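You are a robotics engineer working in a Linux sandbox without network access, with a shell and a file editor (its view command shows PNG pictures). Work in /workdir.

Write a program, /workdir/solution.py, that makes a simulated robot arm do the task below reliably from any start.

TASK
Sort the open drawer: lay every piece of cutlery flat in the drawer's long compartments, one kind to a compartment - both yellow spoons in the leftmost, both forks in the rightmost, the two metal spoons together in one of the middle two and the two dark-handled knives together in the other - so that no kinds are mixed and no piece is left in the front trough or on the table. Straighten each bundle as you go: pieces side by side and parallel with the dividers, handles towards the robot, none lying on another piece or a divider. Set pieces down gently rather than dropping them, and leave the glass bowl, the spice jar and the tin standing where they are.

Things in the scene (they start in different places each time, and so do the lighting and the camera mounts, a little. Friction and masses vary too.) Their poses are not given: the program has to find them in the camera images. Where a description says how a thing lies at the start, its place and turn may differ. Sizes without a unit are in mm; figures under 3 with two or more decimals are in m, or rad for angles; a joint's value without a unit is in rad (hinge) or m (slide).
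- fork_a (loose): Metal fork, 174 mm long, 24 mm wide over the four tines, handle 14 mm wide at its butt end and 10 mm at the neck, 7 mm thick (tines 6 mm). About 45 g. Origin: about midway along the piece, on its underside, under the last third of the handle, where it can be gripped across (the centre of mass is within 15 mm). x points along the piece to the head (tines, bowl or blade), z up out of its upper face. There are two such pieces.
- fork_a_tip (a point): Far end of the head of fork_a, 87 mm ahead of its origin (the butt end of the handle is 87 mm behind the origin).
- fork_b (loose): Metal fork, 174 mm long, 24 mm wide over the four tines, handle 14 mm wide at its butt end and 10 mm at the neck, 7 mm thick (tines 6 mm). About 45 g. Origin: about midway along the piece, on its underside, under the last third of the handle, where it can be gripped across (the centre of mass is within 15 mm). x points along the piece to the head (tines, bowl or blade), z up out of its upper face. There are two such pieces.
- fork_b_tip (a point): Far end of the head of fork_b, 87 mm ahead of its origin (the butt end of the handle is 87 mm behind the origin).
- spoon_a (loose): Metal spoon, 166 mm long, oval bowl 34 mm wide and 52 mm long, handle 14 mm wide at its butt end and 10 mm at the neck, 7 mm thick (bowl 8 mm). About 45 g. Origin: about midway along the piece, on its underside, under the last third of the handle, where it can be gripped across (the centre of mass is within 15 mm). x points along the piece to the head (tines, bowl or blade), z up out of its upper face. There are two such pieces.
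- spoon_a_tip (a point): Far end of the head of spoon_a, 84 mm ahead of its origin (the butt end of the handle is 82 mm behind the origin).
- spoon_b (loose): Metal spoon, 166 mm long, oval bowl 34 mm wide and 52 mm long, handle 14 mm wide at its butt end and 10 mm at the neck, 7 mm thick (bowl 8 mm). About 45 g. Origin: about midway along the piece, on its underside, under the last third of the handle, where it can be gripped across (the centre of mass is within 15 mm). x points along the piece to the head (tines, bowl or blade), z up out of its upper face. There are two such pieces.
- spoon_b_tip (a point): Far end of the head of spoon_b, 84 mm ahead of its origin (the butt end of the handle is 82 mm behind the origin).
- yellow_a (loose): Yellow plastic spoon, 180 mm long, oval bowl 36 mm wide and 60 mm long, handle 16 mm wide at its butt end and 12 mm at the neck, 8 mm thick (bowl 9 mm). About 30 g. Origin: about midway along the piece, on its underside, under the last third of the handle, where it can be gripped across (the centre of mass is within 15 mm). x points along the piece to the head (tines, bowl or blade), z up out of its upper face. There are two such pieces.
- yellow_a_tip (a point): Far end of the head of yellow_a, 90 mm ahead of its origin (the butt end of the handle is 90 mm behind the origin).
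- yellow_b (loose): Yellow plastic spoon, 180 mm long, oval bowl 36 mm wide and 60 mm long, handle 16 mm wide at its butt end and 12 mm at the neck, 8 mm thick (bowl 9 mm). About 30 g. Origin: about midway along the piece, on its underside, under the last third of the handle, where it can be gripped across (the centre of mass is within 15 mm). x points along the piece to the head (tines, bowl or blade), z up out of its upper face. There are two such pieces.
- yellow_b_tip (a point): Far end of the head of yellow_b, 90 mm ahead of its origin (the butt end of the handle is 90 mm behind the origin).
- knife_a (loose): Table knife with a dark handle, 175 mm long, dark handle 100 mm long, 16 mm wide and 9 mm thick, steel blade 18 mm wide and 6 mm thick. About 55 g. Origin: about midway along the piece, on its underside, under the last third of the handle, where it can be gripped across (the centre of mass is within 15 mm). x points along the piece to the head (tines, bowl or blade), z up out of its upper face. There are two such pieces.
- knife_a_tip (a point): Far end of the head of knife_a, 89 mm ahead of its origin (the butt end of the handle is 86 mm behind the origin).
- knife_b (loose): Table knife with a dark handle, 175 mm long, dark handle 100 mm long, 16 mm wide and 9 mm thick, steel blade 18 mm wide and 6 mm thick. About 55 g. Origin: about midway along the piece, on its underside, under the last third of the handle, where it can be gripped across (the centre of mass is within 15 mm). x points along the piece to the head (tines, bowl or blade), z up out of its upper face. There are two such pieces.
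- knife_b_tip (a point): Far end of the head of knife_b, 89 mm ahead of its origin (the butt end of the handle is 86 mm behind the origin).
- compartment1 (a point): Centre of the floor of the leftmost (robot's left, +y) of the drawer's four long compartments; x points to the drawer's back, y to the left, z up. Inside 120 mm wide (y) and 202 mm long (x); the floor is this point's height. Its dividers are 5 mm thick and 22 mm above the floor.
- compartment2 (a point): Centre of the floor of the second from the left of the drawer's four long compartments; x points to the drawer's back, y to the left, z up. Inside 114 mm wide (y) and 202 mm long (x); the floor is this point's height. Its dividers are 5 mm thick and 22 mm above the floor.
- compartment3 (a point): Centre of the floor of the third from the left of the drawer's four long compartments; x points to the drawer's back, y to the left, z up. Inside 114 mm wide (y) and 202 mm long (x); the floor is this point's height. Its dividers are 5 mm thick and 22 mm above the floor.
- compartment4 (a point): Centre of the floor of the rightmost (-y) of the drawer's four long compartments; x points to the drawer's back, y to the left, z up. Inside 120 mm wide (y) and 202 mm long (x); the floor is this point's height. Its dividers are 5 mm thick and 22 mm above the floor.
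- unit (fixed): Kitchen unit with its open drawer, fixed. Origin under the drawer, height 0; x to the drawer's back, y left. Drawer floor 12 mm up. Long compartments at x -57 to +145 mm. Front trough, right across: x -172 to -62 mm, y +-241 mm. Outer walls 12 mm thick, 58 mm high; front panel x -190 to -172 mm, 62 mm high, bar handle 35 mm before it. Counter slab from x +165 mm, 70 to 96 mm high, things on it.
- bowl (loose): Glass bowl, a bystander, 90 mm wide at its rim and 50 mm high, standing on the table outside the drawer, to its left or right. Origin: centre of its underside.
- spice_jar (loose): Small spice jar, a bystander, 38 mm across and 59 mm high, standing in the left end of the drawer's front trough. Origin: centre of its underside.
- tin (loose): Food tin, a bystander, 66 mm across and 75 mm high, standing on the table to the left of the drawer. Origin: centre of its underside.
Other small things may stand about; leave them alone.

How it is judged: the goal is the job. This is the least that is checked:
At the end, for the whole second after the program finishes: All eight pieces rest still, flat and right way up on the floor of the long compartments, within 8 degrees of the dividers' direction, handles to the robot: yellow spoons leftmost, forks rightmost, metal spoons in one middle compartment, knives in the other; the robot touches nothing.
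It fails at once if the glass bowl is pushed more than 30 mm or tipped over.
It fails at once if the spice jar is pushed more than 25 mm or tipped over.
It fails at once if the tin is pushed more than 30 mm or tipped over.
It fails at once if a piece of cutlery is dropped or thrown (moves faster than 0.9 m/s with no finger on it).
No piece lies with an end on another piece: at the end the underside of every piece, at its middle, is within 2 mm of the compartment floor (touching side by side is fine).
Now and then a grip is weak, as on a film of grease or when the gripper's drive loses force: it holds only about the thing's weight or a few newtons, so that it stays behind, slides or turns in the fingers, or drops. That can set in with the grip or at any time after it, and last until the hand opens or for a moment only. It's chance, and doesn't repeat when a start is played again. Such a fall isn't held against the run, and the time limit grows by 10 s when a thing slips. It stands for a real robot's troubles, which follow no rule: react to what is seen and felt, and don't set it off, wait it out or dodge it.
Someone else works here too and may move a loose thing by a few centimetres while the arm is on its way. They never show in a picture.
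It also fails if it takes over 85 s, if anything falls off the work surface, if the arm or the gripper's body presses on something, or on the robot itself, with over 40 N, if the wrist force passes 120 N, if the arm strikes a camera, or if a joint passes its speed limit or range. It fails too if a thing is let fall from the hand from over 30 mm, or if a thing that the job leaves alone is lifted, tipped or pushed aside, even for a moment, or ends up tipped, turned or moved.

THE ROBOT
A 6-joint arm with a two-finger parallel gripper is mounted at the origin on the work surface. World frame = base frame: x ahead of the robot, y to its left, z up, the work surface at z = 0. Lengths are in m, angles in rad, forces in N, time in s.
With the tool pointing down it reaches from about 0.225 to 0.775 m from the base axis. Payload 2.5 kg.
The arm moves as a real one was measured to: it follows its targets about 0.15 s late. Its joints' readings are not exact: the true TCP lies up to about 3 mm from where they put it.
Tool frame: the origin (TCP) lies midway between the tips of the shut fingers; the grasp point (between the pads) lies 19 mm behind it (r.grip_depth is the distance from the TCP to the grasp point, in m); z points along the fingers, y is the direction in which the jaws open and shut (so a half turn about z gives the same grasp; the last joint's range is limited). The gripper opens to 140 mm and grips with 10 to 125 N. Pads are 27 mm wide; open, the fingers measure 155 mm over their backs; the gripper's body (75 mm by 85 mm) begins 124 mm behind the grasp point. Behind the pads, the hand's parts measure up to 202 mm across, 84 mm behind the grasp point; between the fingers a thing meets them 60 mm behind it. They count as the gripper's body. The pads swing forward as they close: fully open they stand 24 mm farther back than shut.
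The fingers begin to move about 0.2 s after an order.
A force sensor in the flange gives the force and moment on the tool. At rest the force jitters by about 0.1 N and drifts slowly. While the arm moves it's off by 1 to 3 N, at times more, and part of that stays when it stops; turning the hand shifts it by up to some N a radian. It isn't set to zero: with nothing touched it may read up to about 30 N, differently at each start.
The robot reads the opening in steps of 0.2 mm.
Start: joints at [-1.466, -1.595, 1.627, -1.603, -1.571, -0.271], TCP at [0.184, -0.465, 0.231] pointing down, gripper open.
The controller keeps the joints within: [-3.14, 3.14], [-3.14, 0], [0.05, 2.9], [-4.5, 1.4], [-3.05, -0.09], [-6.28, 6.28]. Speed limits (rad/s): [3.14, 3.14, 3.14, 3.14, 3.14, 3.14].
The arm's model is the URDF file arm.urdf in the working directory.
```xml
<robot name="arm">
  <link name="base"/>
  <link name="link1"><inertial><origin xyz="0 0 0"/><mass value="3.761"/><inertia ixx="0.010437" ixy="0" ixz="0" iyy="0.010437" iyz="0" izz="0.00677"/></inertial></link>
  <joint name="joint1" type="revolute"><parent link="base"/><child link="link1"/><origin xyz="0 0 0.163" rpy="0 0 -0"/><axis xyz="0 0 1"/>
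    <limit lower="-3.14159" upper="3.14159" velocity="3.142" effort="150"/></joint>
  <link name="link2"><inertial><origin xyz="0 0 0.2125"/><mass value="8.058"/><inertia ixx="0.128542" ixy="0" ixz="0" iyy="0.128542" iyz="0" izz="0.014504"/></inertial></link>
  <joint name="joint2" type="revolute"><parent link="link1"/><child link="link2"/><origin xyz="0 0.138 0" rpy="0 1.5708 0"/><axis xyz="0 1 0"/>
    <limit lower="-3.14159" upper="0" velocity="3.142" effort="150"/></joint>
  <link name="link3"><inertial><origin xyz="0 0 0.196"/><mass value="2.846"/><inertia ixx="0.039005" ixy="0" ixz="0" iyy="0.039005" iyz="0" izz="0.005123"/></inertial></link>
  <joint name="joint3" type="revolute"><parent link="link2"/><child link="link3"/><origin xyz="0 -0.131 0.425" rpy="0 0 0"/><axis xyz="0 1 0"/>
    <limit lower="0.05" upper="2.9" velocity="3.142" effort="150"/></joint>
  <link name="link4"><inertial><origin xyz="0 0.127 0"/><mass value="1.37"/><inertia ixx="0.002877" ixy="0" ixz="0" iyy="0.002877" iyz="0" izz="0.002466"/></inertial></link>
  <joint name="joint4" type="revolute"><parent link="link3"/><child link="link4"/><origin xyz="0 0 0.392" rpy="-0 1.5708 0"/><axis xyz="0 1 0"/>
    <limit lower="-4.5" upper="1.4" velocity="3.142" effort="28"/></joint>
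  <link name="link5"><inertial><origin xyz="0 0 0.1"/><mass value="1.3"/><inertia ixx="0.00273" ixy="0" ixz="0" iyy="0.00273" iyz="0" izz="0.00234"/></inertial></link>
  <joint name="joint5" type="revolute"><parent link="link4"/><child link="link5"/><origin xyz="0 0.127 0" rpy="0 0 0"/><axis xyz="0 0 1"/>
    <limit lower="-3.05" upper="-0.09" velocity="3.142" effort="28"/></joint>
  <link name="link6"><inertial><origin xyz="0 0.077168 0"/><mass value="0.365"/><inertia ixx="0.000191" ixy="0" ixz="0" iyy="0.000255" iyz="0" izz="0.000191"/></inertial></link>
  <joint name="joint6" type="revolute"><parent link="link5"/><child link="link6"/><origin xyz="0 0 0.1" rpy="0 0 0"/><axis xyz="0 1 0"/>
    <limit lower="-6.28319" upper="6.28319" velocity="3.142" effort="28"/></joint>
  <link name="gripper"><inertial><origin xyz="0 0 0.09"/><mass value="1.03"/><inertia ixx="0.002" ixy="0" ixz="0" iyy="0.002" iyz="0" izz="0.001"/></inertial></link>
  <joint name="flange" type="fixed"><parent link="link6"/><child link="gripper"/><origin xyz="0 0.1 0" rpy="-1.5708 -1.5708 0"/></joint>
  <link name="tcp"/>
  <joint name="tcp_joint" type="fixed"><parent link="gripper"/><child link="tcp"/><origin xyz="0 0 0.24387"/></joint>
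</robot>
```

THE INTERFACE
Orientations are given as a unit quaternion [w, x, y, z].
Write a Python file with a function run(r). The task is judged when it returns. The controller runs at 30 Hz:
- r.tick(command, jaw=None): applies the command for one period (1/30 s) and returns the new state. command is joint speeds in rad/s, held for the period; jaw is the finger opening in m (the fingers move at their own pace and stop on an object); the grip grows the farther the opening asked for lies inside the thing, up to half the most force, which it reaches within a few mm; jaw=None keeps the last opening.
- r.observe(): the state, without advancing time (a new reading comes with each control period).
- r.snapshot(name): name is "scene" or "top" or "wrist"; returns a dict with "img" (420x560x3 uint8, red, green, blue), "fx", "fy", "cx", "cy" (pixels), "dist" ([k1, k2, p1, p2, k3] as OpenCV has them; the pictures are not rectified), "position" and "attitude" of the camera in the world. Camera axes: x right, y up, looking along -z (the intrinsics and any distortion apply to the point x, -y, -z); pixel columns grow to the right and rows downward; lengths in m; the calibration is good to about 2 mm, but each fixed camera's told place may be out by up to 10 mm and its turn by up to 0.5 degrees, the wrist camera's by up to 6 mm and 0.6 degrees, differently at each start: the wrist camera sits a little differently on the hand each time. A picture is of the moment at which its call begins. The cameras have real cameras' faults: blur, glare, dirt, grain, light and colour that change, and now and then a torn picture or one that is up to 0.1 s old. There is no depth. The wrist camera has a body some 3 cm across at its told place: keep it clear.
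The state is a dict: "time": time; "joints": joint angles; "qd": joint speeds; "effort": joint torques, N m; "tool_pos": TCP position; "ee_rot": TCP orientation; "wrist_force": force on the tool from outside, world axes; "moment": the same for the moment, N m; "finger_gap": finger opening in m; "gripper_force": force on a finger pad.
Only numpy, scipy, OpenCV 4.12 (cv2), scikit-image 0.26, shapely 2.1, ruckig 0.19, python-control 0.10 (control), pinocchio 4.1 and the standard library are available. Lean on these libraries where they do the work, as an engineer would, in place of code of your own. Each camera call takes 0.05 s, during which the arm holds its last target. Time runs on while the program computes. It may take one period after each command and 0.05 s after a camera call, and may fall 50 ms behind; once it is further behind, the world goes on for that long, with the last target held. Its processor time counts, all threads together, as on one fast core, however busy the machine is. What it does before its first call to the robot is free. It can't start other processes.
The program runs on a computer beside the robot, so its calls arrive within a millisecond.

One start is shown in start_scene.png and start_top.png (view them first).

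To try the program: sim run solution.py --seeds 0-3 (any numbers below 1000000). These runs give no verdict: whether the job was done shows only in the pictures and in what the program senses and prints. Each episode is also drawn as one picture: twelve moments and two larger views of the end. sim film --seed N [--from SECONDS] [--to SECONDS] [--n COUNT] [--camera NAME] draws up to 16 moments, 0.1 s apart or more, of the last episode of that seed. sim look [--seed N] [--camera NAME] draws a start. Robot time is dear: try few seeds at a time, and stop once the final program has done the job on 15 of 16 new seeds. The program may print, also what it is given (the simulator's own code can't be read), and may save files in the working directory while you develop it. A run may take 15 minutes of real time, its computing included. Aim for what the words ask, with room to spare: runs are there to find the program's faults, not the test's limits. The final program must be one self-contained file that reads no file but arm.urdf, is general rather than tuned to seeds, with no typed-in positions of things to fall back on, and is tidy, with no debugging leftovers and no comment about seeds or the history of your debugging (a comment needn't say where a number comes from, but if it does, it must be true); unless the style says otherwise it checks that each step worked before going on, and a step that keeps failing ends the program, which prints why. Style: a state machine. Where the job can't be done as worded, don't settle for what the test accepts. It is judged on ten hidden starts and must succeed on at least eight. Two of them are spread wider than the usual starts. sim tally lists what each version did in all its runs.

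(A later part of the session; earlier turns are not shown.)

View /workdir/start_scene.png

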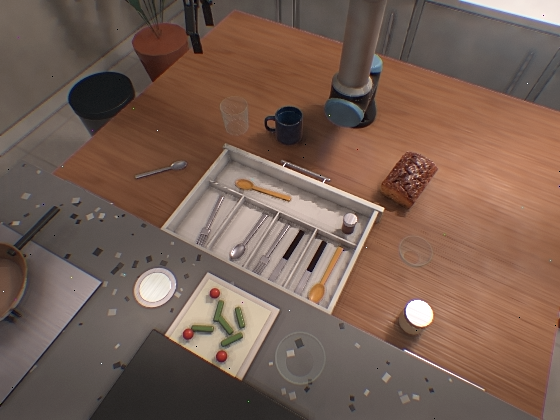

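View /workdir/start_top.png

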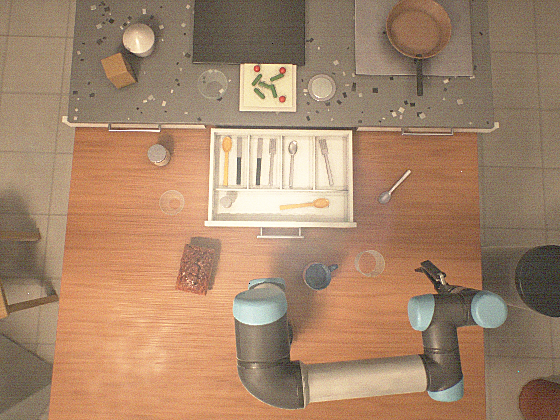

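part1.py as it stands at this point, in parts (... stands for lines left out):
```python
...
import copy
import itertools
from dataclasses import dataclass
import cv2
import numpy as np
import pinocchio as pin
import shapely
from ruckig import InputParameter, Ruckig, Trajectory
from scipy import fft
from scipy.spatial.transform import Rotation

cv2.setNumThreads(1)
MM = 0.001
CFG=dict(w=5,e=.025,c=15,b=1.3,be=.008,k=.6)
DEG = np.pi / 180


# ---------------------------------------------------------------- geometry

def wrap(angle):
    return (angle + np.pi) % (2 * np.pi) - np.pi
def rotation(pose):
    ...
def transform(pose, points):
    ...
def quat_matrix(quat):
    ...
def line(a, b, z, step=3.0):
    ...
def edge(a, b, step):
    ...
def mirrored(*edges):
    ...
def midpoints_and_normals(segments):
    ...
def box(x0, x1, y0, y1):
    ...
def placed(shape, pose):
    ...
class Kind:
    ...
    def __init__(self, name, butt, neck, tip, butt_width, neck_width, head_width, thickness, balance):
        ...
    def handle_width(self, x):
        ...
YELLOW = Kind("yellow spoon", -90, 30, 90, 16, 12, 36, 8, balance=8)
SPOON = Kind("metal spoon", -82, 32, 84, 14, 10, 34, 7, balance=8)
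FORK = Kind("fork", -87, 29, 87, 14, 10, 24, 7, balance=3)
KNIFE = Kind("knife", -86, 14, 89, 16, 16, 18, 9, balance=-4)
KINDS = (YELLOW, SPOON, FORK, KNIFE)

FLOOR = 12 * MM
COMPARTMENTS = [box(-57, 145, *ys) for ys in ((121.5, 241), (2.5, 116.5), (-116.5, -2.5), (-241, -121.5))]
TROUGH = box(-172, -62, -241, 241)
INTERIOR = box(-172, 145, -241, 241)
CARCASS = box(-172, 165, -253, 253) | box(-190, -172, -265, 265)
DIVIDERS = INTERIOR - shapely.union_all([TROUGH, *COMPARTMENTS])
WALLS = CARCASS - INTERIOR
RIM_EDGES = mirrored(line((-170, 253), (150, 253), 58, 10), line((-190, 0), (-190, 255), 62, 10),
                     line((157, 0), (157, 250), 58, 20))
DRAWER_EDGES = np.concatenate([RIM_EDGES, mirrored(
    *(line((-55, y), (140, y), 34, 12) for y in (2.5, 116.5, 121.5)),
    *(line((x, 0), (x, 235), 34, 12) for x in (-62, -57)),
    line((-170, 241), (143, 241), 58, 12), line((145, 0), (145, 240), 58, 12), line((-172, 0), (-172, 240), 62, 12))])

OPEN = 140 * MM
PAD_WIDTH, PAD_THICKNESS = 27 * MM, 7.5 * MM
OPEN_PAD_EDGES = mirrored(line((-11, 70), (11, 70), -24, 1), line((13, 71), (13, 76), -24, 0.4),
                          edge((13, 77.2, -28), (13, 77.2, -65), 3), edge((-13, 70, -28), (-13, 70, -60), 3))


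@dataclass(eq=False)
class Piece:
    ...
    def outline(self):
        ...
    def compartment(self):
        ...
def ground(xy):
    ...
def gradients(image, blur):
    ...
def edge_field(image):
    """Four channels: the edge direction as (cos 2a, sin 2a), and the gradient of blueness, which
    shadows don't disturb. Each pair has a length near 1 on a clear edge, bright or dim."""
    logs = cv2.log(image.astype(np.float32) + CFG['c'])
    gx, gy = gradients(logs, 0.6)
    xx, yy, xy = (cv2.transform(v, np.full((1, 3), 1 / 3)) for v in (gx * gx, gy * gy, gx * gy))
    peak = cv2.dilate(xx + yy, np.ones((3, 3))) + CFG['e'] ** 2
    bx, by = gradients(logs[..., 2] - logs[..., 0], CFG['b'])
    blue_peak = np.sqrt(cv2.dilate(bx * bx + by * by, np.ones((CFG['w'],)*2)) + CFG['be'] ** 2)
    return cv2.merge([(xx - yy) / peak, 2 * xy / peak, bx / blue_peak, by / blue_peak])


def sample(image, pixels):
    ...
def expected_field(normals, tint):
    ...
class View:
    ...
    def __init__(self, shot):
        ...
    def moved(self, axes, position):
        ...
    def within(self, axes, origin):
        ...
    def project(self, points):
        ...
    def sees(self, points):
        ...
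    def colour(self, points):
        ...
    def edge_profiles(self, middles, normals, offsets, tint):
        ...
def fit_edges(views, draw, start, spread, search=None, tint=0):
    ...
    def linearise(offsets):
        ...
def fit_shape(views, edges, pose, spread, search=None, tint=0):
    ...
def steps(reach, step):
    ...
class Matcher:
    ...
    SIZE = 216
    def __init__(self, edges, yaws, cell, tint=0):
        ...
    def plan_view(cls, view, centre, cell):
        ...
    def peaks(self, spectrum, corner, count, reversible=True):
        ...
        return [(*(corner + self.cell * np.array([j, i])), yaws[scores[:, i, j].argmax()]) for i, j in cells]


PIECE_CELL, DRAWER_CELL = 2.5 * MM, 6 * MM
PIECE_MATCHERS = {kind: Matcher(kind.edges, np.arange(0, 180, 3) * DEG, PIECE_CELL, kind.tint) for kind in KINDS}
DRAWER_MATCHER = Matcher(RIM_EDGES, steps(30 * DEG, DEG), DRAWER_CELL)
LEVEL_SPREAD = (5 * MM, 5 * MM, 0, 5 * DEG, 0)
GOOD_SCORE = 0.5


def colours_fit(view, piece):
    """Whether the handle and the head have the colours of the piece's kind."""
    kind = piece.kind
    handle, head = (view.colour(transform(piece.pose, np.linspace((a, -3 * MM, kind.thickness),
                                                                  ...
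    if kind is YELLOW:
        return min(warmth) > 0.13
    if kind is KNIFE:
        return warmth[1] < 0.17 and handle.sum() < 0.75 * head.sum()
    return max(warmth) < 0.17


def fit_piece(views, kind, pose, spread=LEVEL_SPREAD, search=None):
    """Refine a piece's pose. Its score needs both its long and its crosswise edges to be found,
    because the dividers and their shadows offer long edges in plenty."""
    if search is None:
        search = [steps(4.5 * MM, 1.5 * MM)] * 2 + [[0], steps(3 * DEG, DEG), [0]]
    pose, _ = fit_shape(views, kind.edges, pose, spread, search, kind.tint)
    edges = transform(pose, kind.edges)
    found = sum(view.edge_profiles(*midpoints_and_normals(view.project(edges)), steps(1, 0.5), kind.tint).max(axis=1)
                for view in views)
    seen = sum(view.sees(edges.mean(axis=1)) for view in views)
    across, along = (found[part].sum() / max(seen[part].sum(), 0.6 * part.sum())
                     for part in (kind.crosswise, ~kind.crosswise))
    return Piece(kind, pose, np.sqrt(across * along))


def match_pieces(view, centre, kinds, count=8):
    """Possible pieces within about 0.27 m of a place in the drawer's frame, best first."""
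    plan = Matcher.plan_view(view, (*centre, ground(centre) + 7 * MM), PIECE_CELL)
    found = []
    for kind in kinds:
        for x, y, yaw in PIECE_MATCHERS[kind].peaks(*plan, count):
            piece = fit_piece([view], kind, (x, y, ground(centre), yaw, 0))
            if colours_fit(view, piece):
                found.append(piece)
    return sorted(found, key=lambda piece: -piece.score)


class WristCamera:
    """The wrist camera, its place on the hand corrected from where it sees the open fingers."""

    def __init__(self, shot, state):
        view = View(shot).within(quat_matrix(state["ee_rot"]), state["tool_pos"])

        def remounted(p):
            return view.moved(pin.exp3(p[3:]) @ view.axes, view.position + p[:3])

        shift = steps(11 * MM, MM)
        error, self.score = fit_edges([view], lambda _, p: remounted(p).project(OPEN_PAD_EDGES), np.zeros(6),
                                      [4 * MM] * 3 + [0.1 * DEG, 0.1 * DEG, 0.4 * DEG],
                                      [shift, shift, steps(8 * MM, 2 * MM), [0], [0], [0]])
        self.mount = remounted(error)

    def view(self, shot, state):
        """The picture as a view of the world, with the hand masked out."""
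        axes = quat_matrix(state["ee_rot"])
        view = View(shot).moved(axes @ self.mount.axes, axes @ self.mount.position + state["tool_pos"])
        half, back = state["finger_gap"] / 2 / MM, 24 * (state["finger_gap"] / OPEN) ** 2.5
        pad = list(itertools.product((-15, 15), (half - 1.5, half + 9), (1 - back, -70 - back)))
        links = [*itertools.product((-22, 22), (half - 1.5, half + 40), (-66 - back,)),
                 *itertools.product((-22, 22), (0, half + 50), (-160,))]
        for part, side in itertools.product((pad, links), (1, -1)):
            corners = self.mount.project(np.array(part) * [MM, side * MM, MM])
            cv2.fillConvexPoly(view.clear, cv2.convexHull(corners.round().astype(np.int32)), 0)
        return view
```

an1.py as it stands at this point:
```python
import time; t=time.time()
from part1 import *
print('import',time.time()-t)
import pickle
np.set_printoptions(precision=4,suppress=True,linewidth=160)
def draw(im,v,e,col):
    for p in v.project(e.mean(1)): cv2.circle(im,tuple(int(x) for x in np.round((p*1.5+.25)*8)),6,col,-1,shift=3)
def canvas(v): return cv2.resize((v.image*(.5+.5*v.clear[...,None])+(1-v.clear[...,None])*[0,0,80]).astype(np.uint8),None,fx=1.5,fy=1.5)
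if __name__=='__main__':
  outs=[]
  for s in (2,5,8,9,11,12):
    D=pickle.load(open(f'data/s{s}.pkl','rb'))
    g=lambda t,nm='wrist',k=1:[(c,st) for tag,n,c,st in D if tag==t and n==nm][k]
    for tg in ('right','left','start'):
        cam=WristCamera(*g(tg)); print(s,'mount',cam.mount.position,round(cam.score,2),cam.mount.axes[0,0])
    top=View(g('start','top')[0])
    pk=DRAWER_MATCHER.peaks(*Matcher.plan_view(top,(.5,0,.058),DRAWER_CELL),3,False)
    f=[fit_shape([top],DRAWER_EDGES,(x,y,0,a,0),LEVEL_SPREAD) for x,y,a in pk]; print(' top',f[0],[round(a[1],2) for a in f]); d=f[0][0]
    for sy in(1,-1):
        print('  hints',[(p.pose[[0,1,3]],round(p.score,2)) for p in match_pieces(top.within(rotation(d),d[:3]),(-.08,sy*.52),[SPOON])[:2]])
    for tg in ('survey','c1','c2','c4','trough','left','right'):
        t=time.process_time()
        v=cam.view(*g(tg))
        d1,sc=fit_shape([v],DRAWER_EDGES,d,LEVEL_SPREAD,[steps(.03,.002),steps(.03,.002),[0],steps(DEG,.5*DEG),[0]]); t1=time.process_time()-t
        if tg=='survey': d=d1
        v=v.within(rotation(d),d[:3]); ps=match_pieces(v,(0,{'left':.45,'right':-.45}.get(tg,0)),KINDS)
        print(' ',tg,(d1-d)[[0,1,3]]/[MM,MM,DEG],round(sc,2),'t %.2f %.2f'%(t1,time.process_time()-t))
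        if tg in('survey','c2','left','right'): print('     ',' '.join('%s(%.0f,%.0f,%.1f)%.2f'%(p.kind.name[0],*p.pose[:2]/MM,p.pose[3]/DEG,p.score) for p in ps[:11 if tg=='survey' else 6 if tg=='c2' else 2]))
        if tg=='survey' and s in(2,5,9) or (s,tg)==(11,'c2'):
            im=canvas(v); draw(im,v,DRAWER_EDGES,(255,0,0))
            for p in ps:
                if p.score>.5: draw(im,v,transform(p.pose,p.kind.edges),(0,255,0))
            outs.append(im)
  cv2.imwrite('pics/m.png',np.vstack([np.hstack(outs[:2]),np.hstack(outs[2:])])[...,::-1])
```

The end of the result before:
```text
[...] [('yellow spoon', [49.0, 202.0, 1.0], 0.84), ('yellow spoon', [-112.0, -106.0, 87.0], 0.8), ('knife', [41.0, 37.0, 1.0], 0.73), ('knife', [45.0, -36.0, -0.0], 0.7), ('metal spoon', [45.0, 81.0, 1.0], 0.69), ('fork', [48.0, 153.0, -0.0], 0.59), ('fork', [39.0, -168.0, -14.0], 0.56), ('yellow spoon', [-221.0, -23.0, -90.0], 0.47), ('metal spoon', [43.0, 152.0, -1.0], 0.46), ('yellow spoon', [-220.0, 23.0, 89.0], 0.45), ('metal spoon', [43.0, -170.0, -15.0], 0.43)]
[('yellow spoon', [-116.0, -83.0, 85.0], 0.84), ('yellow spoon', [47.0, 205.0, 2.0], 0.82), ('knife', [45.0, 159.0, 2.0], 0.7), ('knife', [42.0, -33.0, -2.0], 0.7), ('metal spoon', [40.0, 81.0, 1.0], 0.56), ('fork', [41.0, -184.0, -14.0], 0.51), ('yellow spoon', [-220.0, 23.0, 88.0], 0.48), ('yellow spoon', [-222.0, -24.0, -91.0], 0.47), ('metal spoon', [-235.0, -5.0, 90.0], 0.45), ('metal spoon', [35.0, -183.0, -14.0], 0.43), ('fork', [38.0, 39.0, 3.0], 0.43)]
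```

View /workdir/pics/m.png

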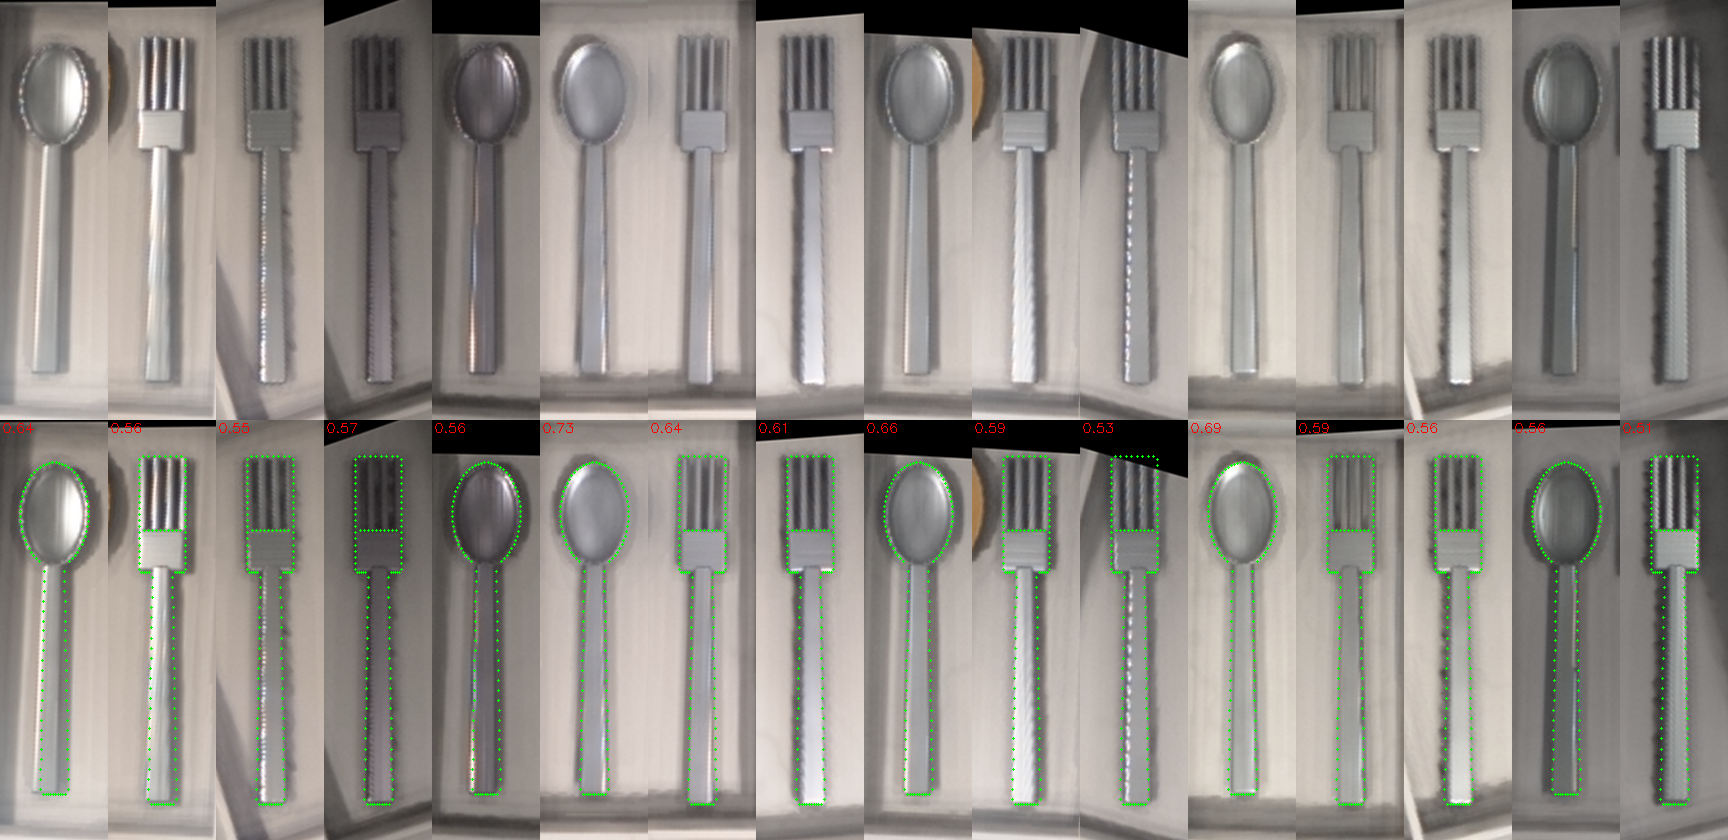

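```bash
cd /workdir; python3 - <<'E'
s=open('part1.py').read()
def rep(a,b):
    global s
    assert a in s,a
    s=s.replace(a,b)
rep("\nCFG=dict(w=5,e=.025,c=15,b=1.3,be=.008,k=.6)","")
for k,v in dict(c=15,e=0.025,b=1.3,be=0.008,k=0.6).items(): rep("CFG['%s']"%k,str(v))
rep("(CFG['w'],)*2","(5, 5)")
rep("GOOD_SCORE = 0.5","GOOD_SCORE = 0.4")
rep("WALLS = CARCASS - INTERIOR\n","WALLS = CARCASS - INTERIOR\nBAR_HANDLE = box(-245, -190, -85, 85)\nCOUNTER_FRONT = 150 * MM\n")
rep('''def fit_piece(''','''def tine_contrast(view, pose):
    """How clearly, from 0 to 1, the head of a piece at this pose is striped like a fork's."""
    x, y = np.meshgrid(np.arange(58, 78, 2) * MM, steps(12 * MM, MM), indexing="ij")
    patch = sample(view.image, view.project(transform(pose, np.dstack([x, y, 0 * x + 6 * MM]))))
    slope = np.gradient(np.log(patch.mean(axis=(0, 2)) + 15))
    window = np.hanning(len(slope))
    stripes = abs(np.sum(slope * window * np.exp(2j * np.pi * y[0] / (6.8 * MM)))) / window.sum()
    return np.interp(stripes, (0.012, 0.03), (0, 1))


def fit_piece(''')
a=s.index('def match_pieces'); b=s.index('class WristCamera')
s=s[:a]+'''def match_pieces(view, centre, kinds, count=8):
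    """Possible pieces within about 0.27 m of a place in the drawer's frame, taken to lie flat."""
    height = ground(centre)
    plan = Matcher.plan_view(view, (*centre, height + 7 * MM), PIECE_CELL)
    found = []
    for kind in kinds:
        for x, y, yaw in PIECE_MATCHERS[kind].peaks(*plan, count):
            if x > COUNTER_FRONT or shapely.contains_xy(BAR_HANDLE, x, y):
                continue
            piece = fit_piece([view], kind, (x, y, height, yaw, 0))
            piece.score += (0.1 if kind is FORK else -0.1) * tine_contrast(view, piece.pose)
            if piece.score > GOOD_SCORE and colours_fit(view, piece):
                found.append(piece)
    return found


def distinct(candidates):
    """The best candidates, best first: one to a place and at most two of a kind."""
    pieces = []
    for piece in sorted(candidates, key=lambda piece: -piece.score):
        outline = piece.outline
        if (sum(other.kind is piece.kind for other in pieces) < 2
                and all((outline & other.outline).area < 0.45 * outline.area for other in pieces)):
            pieces.append(piece)
    return pieces


def fit_propped(views, piece):
    """Height and pitch of a piece that the first of two views showed as if it lay flat."""
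    kind, eye = piece.kind, views[0].position
    ends = transform(piece.pose, [(kind.butt, 0, 0), (kind.tip, 0, 0)])

    def raised(lifts):
        butt, tip = ends + (eye - ends) * (np.array(lifts) / (eye[2] - ends[:, 2]))[:, None]
        dx, dy, dz = tip - butt
        return np.r_[(butt + tip) / 2, np.arctan2(dy, dx), -np.arctan2(dz, np.hypot(dx, dy))]

    poses = [raised(lifts) for lifts in itertools.product(np.arange(0, 81, 5) * MM, repeat=2)]
    poses.sort(key=lambda pose: -outline_score(views, kind, pose))
    spread = (5 * MM, 5 * MM, 5 * MM, 5 * DEG, 5 * DEG)
    return max((fit_piece(views, kind, pose, spread) for pose in poses[:5]), key=lambda fit: fit.score)


'''+s[b:]
a=s.index('def fit_piece('); b=s.index('def match_pieces')
s=s[:a]+'''def outline_score(views, kind, pose):
    """How well a piece's outline is borne out, from 0 to 1. Its crosswise edges count as much as
    its long ones, because the dividers and their shadows offer long edges in plenty."""
    edges = transform(pose, kind.edges)
    found = sum(view.edge_profiles(*midpoints_and_normals(view.project(edges)), steps(1, 0.5), kind.tint).max(axis=1)
                for view in views)
    seen = sum(view.sees(edges.mean(axis=1)) for view in views)
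    across, along = (found[part].sum() / max(seen[part].sum(), 0.6 * part.sum())
                     for part in (kind.crosswise, ~kind.crosswise))
    return np.sqrt(across * along)


def fit_piece(views, kind, pose, spread=LEVEL_SPREAD):
    search = [steps(4.5 * MM, 1.5 * MM)] * 2 + [[0], steps(3 * DEG, DEG), [0]]
    pose, _ = fit_shape(views, kind.edges, pose, spread, search, kind.tint)
    return Piece(kind, pose, outline_score(views, kind, pose))


'''+s[b:]
s+='''

# ---------------------------------------------------------------- planning

def pads(opening):
    """Plan view of the two finger pads."""
    x, y = PAD_WIDTH / 2, opening / 2
    return shapely.box(-x, y, x, y + PAD_THICKNESS) | shapely.box(-x, -y - PAD_THICKNESS, x, -y)


def obstacles(pieces):
    return shapely.union_all([DIVIDERS, WALLS, BAR_HANDLE, *(piece.outline for piece in pieces)])


@dataclass
class Grip:
    along: float
    aside: float
    opening: float


def plan_grip(piece, others):
    """A grip near the piece's balance point for which both pads have room to come down."""
    blocked = obstacles(others)

    def merit(grip):
        centre = transform(piece.pose, (grip.along, grip.aside, 0))
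        footprint = placed(pads(grip.opening), np.r_[centre, piece.pose[3], 0])
        outside = footprint.distance(blocked) - (footprint & blocked).area / PAD_WIDTH
        inside = (grip.opening - piece.kind.handle_width(grip.along)) / 2 - abs(grip.aside)
        return (min(outside, inside, 5 * MM) + 0.1 * min(outside, inside)
                - 0.05 * abs(grip.along - piece.kind.balance) - 0.2 * abs(grip.aside))

    return max((Grip(along, aside * MM, piece.kind.handle_width(along) + spare * MM)
                for along in piece.kind.balance - np.arange(0, 61, 10) * MM
                for spare in (18, 12, 8, 5) for aside in (0, -2, 2)), key=merit)


def plan_slot(piece, compartment, others):
    """Where to lay a piece: beside its fellow, or else to one side to leave room. None if it won't fit."""
    x0, y0, x1, y1 = COMPARTMENTS[compartment].bounds
    kind, blocked = piece.kind, obstacles(others)
    fellow = next((other for other in others if other.kind is kind and other.compartment == compartment), None)
    hand = placed(pads(kind.handle_width(kind.balance) + RELEASE_SPARE), np.array([kind.balance, 0, 0, 0, 0]))

    def room(pose):
        return min(placed(kind.outline, pose).distance(blocked), placed(hand, pose).distance(blocked) + 2 * MM)

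    def merit(pose):
        y = pose[1]
        if fellow:
            off = abs(y - fellow.pose[1]) + 0.5 * abs(y - (y0 + y1) / 2)
        else:
            off = abs(abs(y - (y0 + y1) / 2) - 22 * MM) + 0.1 * abs(y - piece.pose[1])
        return min(room(pose), 8 * MM) - 0.02 * off

    x = (x0 + x1 - kind.butt - kind.tip) / 2
    best = max((np.array([x, y, FLOOR, 0, 0]) for y in np.arange(y0 + 16 * MM, y1 - 16 * MM, 2 * MM)), key=merit)
    return best if room(best) > 4 * MM else None


def choose_homes(pieces):
    """The compartment for each kind; the middle two are shared out so that fewest pieces move."""
    options = [{YELLOW: 0, SPOON: spoons, KNIFE: 3 - spoons, FORK: 3} for spoons in (1, 2)]
    return max(options, key=lambda homes: sum(piece.compartment == homes[piece.kind] for piece in pieces))


def out_of_place(pieces, homes, max_skew):
    """The pieces that don't lie straight and clear in their own compartment."""
    wrong = [piece for piece in pieces if abs(wrap(piece.pose[3])) > max_skew
             or not COMPARTMENTS[homes[piece.kind]].buffer(2 * MM).contains(piece.outline)]
    for a, b in itertools.combinations(pieces, 2):
        if a not in wrong and b not in wrong and a.outline.buffer(-2 * MM).intersects(b.outline):
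            wrong.append(max(a, b, key=lambda piece: piece.score))
    return wrong


def plan_move(pieces, wrong, homes):
    """The next (piece, slot): a piece that can go home, or else one that makes room. None if stuck."""
    def urgency(piece):
        in_the_way = sum(other is not piece and other.outline.intersects(COMPARTMENTS[homes[piece.kind]])
                         for other in wrong)
        return in_the_way, piece.compartment is None

    wrong = sorted(wrong, key=urgency)
    moves = [(piece, homes[piece.kind]) for piece in wrong]
    moves += [(piece, homes[piece.kind]) for piece in pieces
              if piece not in wrong and any(other.kind is piece.kind for other in wrong)
              and abs(piece.pose[1] - COMPARTMENTS[homes[piece.kind]].centroid.y) < 12 * MM]
    moves += [(piece, i) for piece in wrong for i in range(len(COMPARTMENTS)) if i != piece.compartment]
    for piece, compartment in moves:
        slot = plan_slot(piece, compartment, [other for other in pieces if other is not piece])
        if slot is not None:
            return piece, slot
    return None


# ---------------------------------------------------------------- motion

class Arm:
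    """Straight moves of the hand. At pitch 0 the fingers point down and the camera sits towards the yaw."""
    PERIOD = 1 / 30
    JOINT_SPEED = 2.6

    def __init__(self, robot):
        self.model = pin.buildModelFromUrdf("arm.urdf")
        self.data = self.model.createData()
        self.tcp = self.model.getFrameId("tcp")
        self.robot = robot
        self.state = robot.observe()
        self.joints = np.array(self.state["joints"], float)
        self.target = self.pose
        self.jaw = OPEN

    @property
    def pose(self):
        x, y, z = quat_matrix(self.state["ee_rot"])[:, 0]
        return np.r_[self.state["tool_pos"], np.arctan2(y, x), -np.arcsin(z)]

    @property
    def force(self):
        return np.array(self.state["wrist_force"])

    @property
    def gap(self):
        return self.state["finger_gap"]

    def solve(self, pose, joints):
        goal = pin.SE3(rotation(pose) * [1, -1, -1], np.array(pose[:3]))
        for _ in range(3):
            jacobian = pin.computeFrameJacobian(self.model, self.data, joints, self.tcp)
            pin.framesForwardKinematics(self.model, self.data, joints)
            joints = joints + np.linalg.solve(jacobian, pin.log6(self.data.oMf[self.tcp].actInv(goal)).vector)
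        return joints

    def step(self, pose=None):
        """One control period towards a pose, or towards the last one given."""
        if pose is not None:
            self.target = np.array(pose)
        speeds = (self.solve(self.target, self.joints) - self.joints) / self.PERIOD
        speeds /= max(1, np.abs(speeds).max() / self.JOINT_SPEED)
        self.joints = self.joints + speeds * self.PERIOD
        self.state = self.robot.tick(speeds, jaw=self.jaw)

    def settle(self, tolerance=0.002):
        for _ in range(20):
            if np.abs(self.state["joints"] - self.joints).max() < tolerance:
                break
            self.step()

    def halt(self, rise=0.0):
        """Bring the target, which runs ahead, back to where the hand is."""
        self.step(np.r_[self.pose[:3] + (0, 0, rise), self.target[3:]])

    def move(self, goal, speed=0.7, acceleration=2.5, max_force=25):
        """Move in a straight line. Returns False if the hand met something and stopped."""
        start = self.target
        change = goal - start
        distance, turn = np.linalg.norm(change[:3]) + 1e-6, np.abs(change[3:]).max() + 1e-6
        swing = np.arctan2(goal[1], goal[0]) - np.arctan2(start[1], start[0])
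        wrist_turn = max(turn, abs(swing - change[3]))
        limits, profile = InputParameter(1), Trajectory(1)
        limits.current_position, limits.target_position = [0.0], [1.0]
        limits.max_velocity = [min(speed / distance, 0.9 * self.JOINT_SPEED / wrist_turn)]
        limits.max_acceleration = [acceleration * min(1 / distance, 4 / wrist_turn)]
        limits.max_jerk = [12 * limits.max_acceleration[0]]
        Ruckig(1).calculate(limits, profile)
        rest = self.force
        for time in np.arange(self.PERIOD, profile.duration + self.PERIOD, self.PERIOD):
            self.step(start + change * profile.at_time(min(time, profile.duration))[0][0])
            if np.linalg.norm(self.force - rest) > max_force:
                self.halt(rise=2 * MM)
                self.settle()
                return False
            rest += 0.05 * (self.force - rest)
        return True

    def feel_down(self, lowest, press, speed=0.025):
        """Creep down until something pushes back with `press`. Returns that height, or None."""
        rest = self.force[2]
        while self.target[2] > lowest - 0.15 * speed:
            self.step(self.target - (0, 0, speed * self.PERIOD, 0, 0))
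            if self.force[2] - rest > press:
                return self.pose[2]
        return None

    def set_jaw(self, opening):
        """Open or shut the fingers and wait until they have stopped."""
        self.jaw = opening
        for count in range(40):
            before = self.gap
            self.step()
            if count > 8 and abs(self.gap - before) < 0.3 * MM:
                break


# ---------------------------------------------------------------- the job

class GiveUp(Exception):
    """A step keeps failing."""


class Sorter:
    """The state machine: each state is a method that returns the next one, or None when done."""
    TOTAL = 2 * len(KINDS)
    MAX_FAILURES = 4
    SURVEY_POSES = [(0.0, 0, 0.32, 0, 0), (0.0, 0.04, 0.34, 0, 0), (-0.09, -0.02, 0.32, 0, 0)]
    TABLE_AREAS = [(-0.08, -0.48), (-0.08, 0.48)]
    HOVER_HEIGHT, HOVER_BACK = 0.125, 20 * MM
    CLEAR_OF_DIVIDERS, CLEAR_OF_DRAWER, CLEAR_OF_TABLE_THINGS = 0.055, 0.09, 0.115
    STRAIGHT, STRAIGHT_ENOUGH, LATE = 3.5 * DEG, 6 * DEG, 66

    def __init__(self, robot):
        self.robot = robot
        self.arm = Arm(robot)
        self.camera = self.drawer = self.homes = None
        self.pieces, self.expected = [], self.TOTAL
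        self.piece = self.slot = self.grip = None
        self.false_leads = []
        self.failures, self.moves = {}, 0

    def run(self):
        state = self.calibrate
        while state:
            state = state()

    # Helpers

    def say(self, message):
        print(f"{self.robot.observe()['time']:5.1f} s  {message}")

    def failed(self, why):
        self.say(why)
        self.failures[why] = self.failures.get(why, 0) + 1
        if self.failures[why] >= self.MAX_FAILURES:
            raise GiveUp(f"{why}, {self.MAX_FAILURES} times")

    @property
    def others(self):
        return [piece for piece in self.pieces if piece is not self.piece]

    @property
    def hand(self):
        """The hand's pose in the drawer's frame."""
        pose = self.arm.pose
        return np.r_[(pose[:3] - self.drawer[:3]) @ rotation(self.drawer), pose[3] - self.drawer[3], pose[4]]

    @property
    def holding(self):
        return self.arm.gap > 4 * MM

    def go(self, pose, **limits):
        """Move the hand to a pose in the drawer's frame."""
        yaw = wrap(pose[3] + self.drawer[3])
        nearest = self.arm.target[3] + wrap(yaw - self.arm.target[3])
        yaw = nearest if abs(nearest) < 1.2 * np.pi else yaw
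        return self.arm.move(np.r_[transform(self.drawer, pose[:3]), yaw, pose[4]], **limits)

    def rise(self, height, **limits):
        x, y, z, yaw, pitch = self.arm.target
        return z >= height or self.arm.move(np.array([x, y, height, yaw, pitch]), **limits)

    def picture(self, name):
        """The median of three pictures, which removes grain and a torn or stale one."""
        shots = [self.robot.snapshot(name) for _ in range(3)]
        a, b, c = (shot["img"] for shot in shots)
        return {**shots[1], "img": np.maximum(np.minimum(a, b), np.minimum(np.maximum(a, b), c))}

    def wrist_view(self):
        self.arm.settle()
        shot = self.picture("wrist")
        self.arm.step()
        return self.camera.view(shot, self.arm.state)

    def in_drawer_frame(self, view):
        return view.within(rotation(self.drawer), self.drawer[:3])

    def on_table(self, view, areas, kinds):
        found = [piece for area in areas for piece in match_pieces(self.in_drawer_frame(view), area, kinds, 12)]
        return distinct([piece for piece in found if ground(piece.pose[:2]) == 0
                         and all(piece.outline.disjoint(lead.outline) for lead in self.false_leads)])

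    def piece_in_hand(self):
        """How the held piece sits: (where along it the fingers are, its pitch), or None if not made out."""
        view = self.in_drawer_frame(self.wrist_view())
        kind, hand = self.piece.kind, self.hand

        def score(seat):
            along, pitch = seat
            pivot = np.r_[hand[:4], pitch]
            return outline_score([view], kind, np.r_[transform(pivot, (-along, 0, -MM)), pivot[3:]])

        level = max(((self.grip.along + slide, 0) for slide in steps(6 * MM, MM)), key=score)
        if score(level) > GOOD_SCORE:
            return level
        slipped = max(itertools.product(self.grip.along + steps(24 * MM, 2 * MM), steps(80 * DEG, 5 * DEG)), key=score)
        return slipped if score(slipped) > score(level) + 0.1 else level

    # States

    def calibrate(self):
        self.camera = WristCamera(self.picture("wrist"), self.arm.state)
        if self.camera.score < 0.5:
            self.failed("can't make out the fingers in the wrist camera")
            self.arm.move(self.arm.target + (0, 0, 0.02, 0.4, 0))
            self.arm.settle(0.0005)
            return self.calibrate
        return self.find_drawer

    def find_drawer(self):
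        view = View(self.picture("top"))
        forward = view.axes[:, 2]
        centre = view.position + forward * (58 * MM - view.position[2]) / forward[2]
        peaks = DRAWER_MATCHER.peaks(*Matcher.plan_view(view, centre, DRAWER_CELL), 4, reversible=False)
        self.drawer, score = max((fit_shape([view], DRAWER_EDGES, (x, y, 0, yaw, 0), LEVEL_SPREAD)
                                  for x, y, yaw in peaks), key=lambda fit: fit[1])
        if score < 0.2:
            self.failed("can't find the drawer from above")
            return self.find_drawer
        self.expected = self.TOTAL - len(self.on_table(view, self.TABLE_AREAS, [SPOON])[:1])
        return self.survey

    def survey(self):
        """Find the drawer exactly and the pieces in it, from more places if any is missing."""
        self.rise(self.CLEAR_OF_DRAWER, max_force=60)
        self.arm.jaw = OPEN
        candidates = []
        for pose in self.SURVEY_POSES:
            self.go(pose)
            view = self.wrist_view()
            search = [steps(30 * MM, 2 * MM)] * 2 + [[0], steps(1.5 * DEG, 0.5 * DEG), [0]]
            drawer, score = fit_shape([view], DRAWER_EDGES, self.drawer, LEVEL_SPREAD, search)
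            if score < 0.45:
                continue
            self.drawer = drawer
            candidates += [piece for piece in match_pieces(self.in_drawer_frame(view), (0, 0), KINDS)
                           if ground(piece.pose[:2]) > 0]
            self.pieces = distinct(candidates)
            if len(self.pieces) >= self.expected:
                break
        if not candidates:
            self.failed("can't make out the drawer in the wrist camera")
            return self.find_drawer
        self.expected = len(self.pieces)
        return self.choose

    def choose(self):
        self.homes = self.homes or choose_homes(self.pieces)
        max_skew = self.STRAIGHT if self.arm.state["time"] < self.LATE else self.STRAIGHT_ENOUGH
        wrong = out_of_place(self.pieces, self.homes, self.STRAIGHT_ENOUGH)
        if not wrong and len(self.pieces) < self.TOTAL:
            return self.search_table
        wrong = wrong or out_of_place(self.pieces, self.homes, max_skew)
        if not wrong:
            skew = max(abs(wrap(piece.pose[3])) for piece in self.pieces)
            self.say(f"done: all pieces seen in their compartments, within {skew / DEG:.1f} degrees of straight")
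            return None
        move = plan_move(self.pieces, wrong, self.homes)
        if move is None:
            self.failed("no room to lay any piece")
            return self.survey
        self.moves += 1
        if self.moves > 2 * self.TOTAL:
            raise GiveUp("pieces keep ending up out of place")
        self.piece, self.slot = move
        return self.approach

    def search_table(self):
        """Look for a missing piece beside the drawer: from above, then with the wrist camera."""
        kinds = [kind for kind in KINDS if sum(piece.kind is kind for piece in self.pieces) < 2]
        found = self.on_table(View(self.picture("top")), self.TABLE_AREAS, kinds)
        for x, y in self.TABLE_AREAS:
            if not found:
                self.go((x - 0.04, 0.9 * y, 0.32, 0, 0))
                found = self.on_table(self.wrist_view(), [(x, y)], kinds)
        if not found:
            self.failed(f"can't find a {kinds[0].name}")
            self.expected, self.false_leads = self.TOTAL, []
            return self.survey
        self.pieces.append(found[0])
        return self.choose

    def approach(self):
        """Hover over the piece and measure it afresh: it may have been moved."""
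        piece = self.piece
        x, y, _ = transform(piece.pose, (-self.HOVER_BACK, 0, 0))
        hover = np.array([x, y, self.HOVER_HEIGHT, piece.pose[3], 0])
        if not self.go(hover):
            self.failed("the hand met something on its way")
            return self.survey
        view = self.in_drawer_frame(self.wrist_view())
        kinds = [SPOON, FORK] if piece.kind in (SPOON, FORK) else [piece.kind]

        def shift(seen, known=piece):
            return np.linalg.norm(seen.pose[:2] - known.pose[:2])

        found = [seen for seen in distinct(match_pieces(view, piece.pose[:2], kinds, 5))
                 if seen.kind is piece.kind and shift(seen) < 0.09
                 and all(shift(seen, other) > min(8 * MM, shift(seen)) for other in self.others)]
        if not found:
            self.failed(f"the {piece.kind.name} is not where it was seen")
            self.false_leads.append(piece)
            return self.survey
        moved = shift(found[0]) > 20 * MM or abs(wrap(found[0].pose[3] - piece.pose[3])) > 20 * DEG
        piece.pose = found[0].pose
        if moved:
            self.failed(f"the {piece.kind.name} has moved")
            return self.approach
        if piece.outline.buffer(-MM).intersects(obstacles(self.others)):
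            self.go(np.r_[transform(hover, (0, 70 * MM, 0)), hover[3:]])
            piece.pose = fit_propped([view, self.in_drawer_frame(self.wrist_view())], piece).pose
        return self.grasp

    def grasp(self):
        """Bring the fingertips down beside the handle, to just above the floor, and shut them."""
        arm, piece = self.arm, self.piece
        self.grip = plan_grip(piece, self.others)
        x, y, z = transform(piece.pose, (self.grip.along, self.grip.aside, 0))
        arm.jaw = self.grip.opening
        self.go((x, y, max(self.CLEAR_OF_DRAWER, z + 30 * MM), *piece.pose[3:]))
        for _ in range(30):
            if abs(arm.gap - arm.jaw) > 15 * MM:
                arm.step()
        arrived = self.go((x, y, z + 12 * MM, *piece.pose[3:]), speed=0.25, acceleration=1.5, max_force=12)
        arm.settle(0.006)
        contact = arm.feel_down(z - 5 * MM, press=4) if arrived else arm.pose[2]
        arm.halt(rise=1.2 * MM)
        if contact is not None and contact > z + 5 * MM:
            self.failed(f"the fingers came down on something at the {piece.kind.name}")
            return self.survey
        arm.set_jaw(0.0)
        if abs(arm.gap - piece.kind.handle_width(self.grip.along)) > 5 * MM:
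            self.failed(f"the fingers didn't shut on the {piece.kind.name}'s handle")
            return self.release
        return self.carry

    def carry(self):
        piece = self.piece
        if ground(piece.pose[:2]) == 0:
            height = self.CLEAR_OF_TABLE_THINGS
        elif piece.outline.intersects(TROUGH | WALLS) or abs(wrap(piece.pose[3])) > 30 * DEG:
            height = self.CLEAR_OF_DRAWER
        else:
            height = self.CLEAR_OF_DIVIDERS
        height += piece.kind.tip * abs(np.sin(piece.pose[4]))
        self.expected = len(self.pieces)
        gently = dict(speed=0.45, acceleration=1.5)
        x, y, _ = transform(self.slot, (self.grip.along, 0, 0))
        free = self.rise(height, **gently)
        self.arm.settle(0.015)
        if free and self.holding:
            free = self.go((x, y, height, 0, 0), **gently)
        if not self.holding:
            self.failed(f"the {piece.kind.name} slipped out of the fingers")
            return self.survey
        if not free:
            self.failed(f"the {piece.kind.name} caught on something")
            self.rise(height + 30 * MM, **gently)
            self.go((x, y, height + 30 * MM, 0, 0), **gently)
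        return self.lay_down

    def lay_down(self):
        """Allow for how the piece sits in the fingers, and lower it until the floor carries it."""
        arm = self.arm
        along, pitch = self.piece_in_hand()
        tilt = np.clip(-pitch, -25 * DEG, 25 * DEG)
        droop = (self.piece.kind.tip + abs(along)) * abs(np.sin(pitch + tilt))
        x, y, z = transform(self.slot, (along, 0, 0))
        if pitch or abs(along - self.grip.along) > 4 * MM:
            self.say(f"the {self.piece.kind.name} has shifted in the fingers")
            self.go((x, y, max(arm.target[2], self.CLEAR_OF_DIVIDERS + droop), 0, tilt))
        arrived = self.go((x, y, z + droop + 9 * MM, 0, tilt), speed=0.25, acceleration=1.5, max_force=12)
        arm.settle(0.006)
        contact = arm.feel_down(z - 5 * MM, press=4) if arrived else arm.pose[2]
        if contact is not None and contact > z + 5 * MM:
            contact = arm.feel_down(z - 5 * MM, press=10)
        arm.halt(rise=0.3 * MM)
        if contact is None or contact > z + 7 * MM:
            self.failed(f"the {self.piece.kind.name} didn't come to rest on the floor")
        elif self.holding:
            self.say(f"laid a {self.piece.kind.name}")
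        return self.release

    def release(self):
        self.arm.set_jaw(max(self.arm.gap, self.piece.kind.handle_width(self.grip.along)) + RELEASE_SPARE)
        return self.survey


def run(r):
    sorter = Sorter(r)
    try:
        sorter.run()
    except GiveUp as reason:
        sorter.say(f"giving up: {reason}")
        sorter.rise(sorter.CLEAR_OF_TABLE_THINGS)
'''
rep("OPEN = 140 * MM\n","OPEN, RELEASE_SPARE = 140 * MM, 9 * MM\n")
rep("        if not self.go(hover):","        self.arm.jaw = 60 * MM\n        if not self.go(hover):")
open('solution.py','w').write(s)
E
cat > hooks.py <<'E'

# ---- development hooks
import pickle as _pk
np.set_printoptions(precision=1,suppress=True,linewidth=200)
_L=dict(views=[],ticks=[],ev=[]); _U=np.array([MM,MM,MM,DEG,DEG]); _cur=['']
def _w(cls,name,post):
    f=getattr(cls,name)
    def g(self,*a,**k):
        o=f(self,*a,**k); post(self,o,*a); return o
    g.__name__=name; setattr(cls,name,g)
_w(Arm,'step',lambda s,o,*a:_L['ticks'].append(np.r_[s.state['time'],s.pose,s.target[2],s.force,s.gap,s.state['gripper_force'],s.jaw,s.state['moment']]))
_w(Sorter,'picture',lambda s,o,n:_L['views'].append((_cur[0],n,o,s.robot.observe(),s.drawer,s.piece and (s.piece.kind.name,s.piece.pose,s.grip and s.grip.along))))
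def _ev(t): _L['ev'].append(t)
_w(Arm,'feel_down',lambda s,o,low:_ev('      contact %s'%(o and round((o-low-5*MM)/MM,1))))
_w(Sorter,'piece_in_hand',lambda s,o,*a:_ev('      in hand %.1f (%.1f) pitch %.0f gap %.1f F %.0f'%(o[0]/MM,s.grip.along/MM,o[1]/DEG,s.arm.gap/MM,s.arm.state['gripper_force'])))
_w(Sorter,'say',lambda s,o,m:_ev('  SAY '+m))
_w(Sorter,'survey',lambda s,o:_ev('      '+' '.join('%s(%.0f,%.0f,%.1f)%.2f'%(p.kind.name[0],*p.pose[:2]/MM,p.pose[3]/DEG,p.score) for p in sorted(s.pieces,key=lambda p:-p.pose[1]))))
_w(Sorter,'grasp',lambda s,o:_ev('      %s %s grip %.0f %.0f %.0f gap %.1f F %.0f slot %s'%(s.piece.kind.name,s.piece.pose/_U,s.grip.along/MM,s.grip.aside/MM,s.grip.opening/MM,s.arm.gap/MM,s.arm.state['gripper_force'],s.slot[:2]/MM)))
def _run(self):
    state=self.calibrate
    try:
        while state:
            _cur[0]=state.__name__; _ev('%.1f %s'%(self.robot.observe()['time'],state.__name__)); state=state()
    finally:
        k='%.6f'%[v for v in _L['views'] if v[1]=='top'][0][2]['position'][0]
        _pk.dump(_L,open('data/r_%s.pkl'%k,'wb')); print('KEY',k)
Sorter.run=_run
E
cat > go.sh <<'E'
cat solution.py hooks.py > dev.py
sim run dev.py --seeds $1 > out.txt; grep -v KEY out.txt
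python3 - <<'P'
import re,os,pickle
for s,k in re.findall(r'seed (\d+): (?:(?!\nseed ).)*?KEY (\S+)',open('out.txt').read(),re.S):
    os.replace(f'data/r_{k}.pkl',f'data/run{s}.pkl'); open(f'data/log{s}.txt','w').write('\n'.join(pickle.load(open(f'data/run{s}.pkl','rb'))['ev'])+'\n')
P
E
bash go.sh 1; cat data/log1.txt
```

```text
seed 1: ran (71.04 s, 4.24 s of it while the program computed)
  peaks (forces smoothed over 0.04 s; joint_speed as a share of its limit): {'wrist_N': 61.28, 'joint_speed': 0.74}
  printed:
      8.2 s  laid a fork
     17.0 s  laid a knife
     23.4 s  the metal spoon has moved
     29.4 s  laid a metal spoon
     35.6 s  the yellow spoon slipped out of the fingers
     41.6 s  the metal spoon has moved
     47.3 s  the metal spoon didn't come to rest on the floor
     52.7 s  the metal spoon is not where it was seen
     59.3 s  the metal spoon has moved
     65.4 s  laid a metal spoon
     69.7 s  the metal spoon has moved
     69.7 s  giving up: the metal spoon has moved, 4 times
seed 1 drawn, picture: /workdir/pics/film_8_1.png
1 run
0.0 calibrate
0.1 find_drawer
0.5 survey
      y(45,197,0.9)0.83 m(40,163,168.1)0.41 k(47,153,-0.7)0.66 k(42,84,-1.6)0.71 y(-119,44,83.0)0.81 f(48,39,2.1)0.62 m(40,-37,-0.8)0.52 f(41,-181,-3.9)0.62
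2.4 choose
2.4 approach
3.6 grasp
      contact 1.3
      fork [48.4 37.9 12.   2.4  0. ] grip 3 0 29 gap 7.4 F 63 slot [  44. -151.]
5.6 carry
6.9 lay_down
      in hand 3.0 (3.0) pitch 0 gap 7.4 F 63
      contact 2.6
  SAY laid a fork
8.2 release
8.6 survey
      m(82,220,-179.2)0.42 y(45,197,0.8)0.82 k(47,153,-0.8)0.66 k(42,85,-0.9)0.70 y(-120,44,83.2)0.83 m(40,-36,173.2)0.45 f(42,-149,-0.3)0.65 f(41,-180,-3.2)0.63
11.4 choose
11.4 approach
12.6 grasp
      contact 1.2
      knife [ 45.1 152.8  12.   -1.9   0. ] grip -4 0 34 gap 11.6 F 64 slot [42.5 48.5]
14.5 carry
15.6 lay_down
      in hand -4.0 (-4.0) pitch 0 gap 11.6 F 63
      contact 2.5
  SAY laid a knife
17.0 release
17.3 survey
      m(31,213,173.4)0.45 y(45,197,0.7)0.82 k(42,84,-1.2)0.79 k(42,50,0.7)0.76 y(-120,44,82.6)0.81 m(40,-34,172.7)0.47 f(42,-149,-0.2)0.67 f(41,-181,-3.4)0.64
21.2 choose
21.2 approach
  SAY the metal spoon has moved
23.4 approach
25.6 grasp
      contact 1.3
      metal spoon [ 40.9 -36.7  12.   -0.3   0. ] grip 8 0 29 gap 7.4 F 63 slot [ 43.  -36.5]
27.6 carry
28.2 lay_down
      in hand 8.0 (8.0) pitch 0 gap 7.4 F 63
      contact 2.5
  SAY laid a metal spoon
29.4 release
29.8 survey
      y(45,197,0.8)0.82 k(42,84,-1.0)0.69 k(42,50,0.7)0.69 y(-120,44,83.2)0.82 m(83,-19,-174.1)0.42 m(42,-34,172.8)0.47 f(42,-149,-0.2)0.61 f(41,-181,-3.8)0.60
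31.6 choose
31.6 approach
33.0 grasp
      contact 0.9
      yellow spoon [-119.4   41.    12.    82.2    0. ] grip 8 0 31 gap 9.6 F 62 slot [ 44.  153.5]
35.0 carry
  SAY the yellow spoon slipped out of the fingers
35.6 survey
      m(31,213,173.2)0.45 y(45,197,0.7)0.81 k(42,84,-1.1)0.78 k(42,50,0.7)0.78 y(-119,44,83.1)0.82 m(42,-35,174.1)0.45 f(42,-149,-0.6)0.66 f(41,-180,-3.0)0.63
39.4 choose
39.4 approach
  SAY the metal spoon has moved
41.6 approach
43.8 grasp
      contact 1.3
      metal spoon [ 43.1 -36.5  12.    0.    0. ] grip 8 0 29 gap 7.4 F 63 slot [ 43.  -36.5]
45.8 carry
46.4 lay_down
      in hand 8.0 (8.0) pitch 0 gap 7.4 F 63
      contact 8.7
      contact 8.6
  SAY the metal spoon didn't come to rest on the floor
47.3 release
47.7 survey
      y(45,197,0.8)0.82 k(42,84,-1.1)0.68 k(42,50,0.7)0.69 y(-119,44,83.1)0.81 m(42,-21,-175.7)0.41 m(44,-35,1.1)0.51 f(42,-149,-0.3)0.67 f(41,-180,-3.2)0.63
50.5 choose
50.5 approach
  SAY the metal spoon is not where it was seen
52.7 survey
      y(45,197,0.8)0.82 m(-130,168,84.8)0.42 k(42,84,-1.2)0.78 k(42,50,0.7)0.75 y(-119,44,83.1)0.82 m(41,-34,172.8)0.45 f(42,-149,-0.1)0.64 f(41,-180,-3.2)0.65
57.1 choose
57.1 approach
  SAY the metal spoon has moved
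59.3 approach
61.5 grasp
      contact 1.3
      metal spoon [ 43.7 -36.5  12.   -0.5   0. ] grip 8 0 29 gap 7.4 F 63 slot [ 43.  -36.5]
63.5 carry
64.1 lay_down
      in hand 8.0 (8.0) pitch 0 gap 7.4 F 63
      contact 2.6
  SAY laid a metal spoon
65.4 release
65.7 survey
      y(45,197,0.8)0.82 m(42,96,-4.4)0.40 k(42,84,-1.0)0.68 k(42,50,0.7)0.69 y(-119,44,83.0)0.82 m(42,-34,172.8)0.47 f(42,-150,-0.1)0.60 f(41,-181,-3.7)0.61
67.5 choose
67.5 approach
  SAY the metal spoon has moved
```

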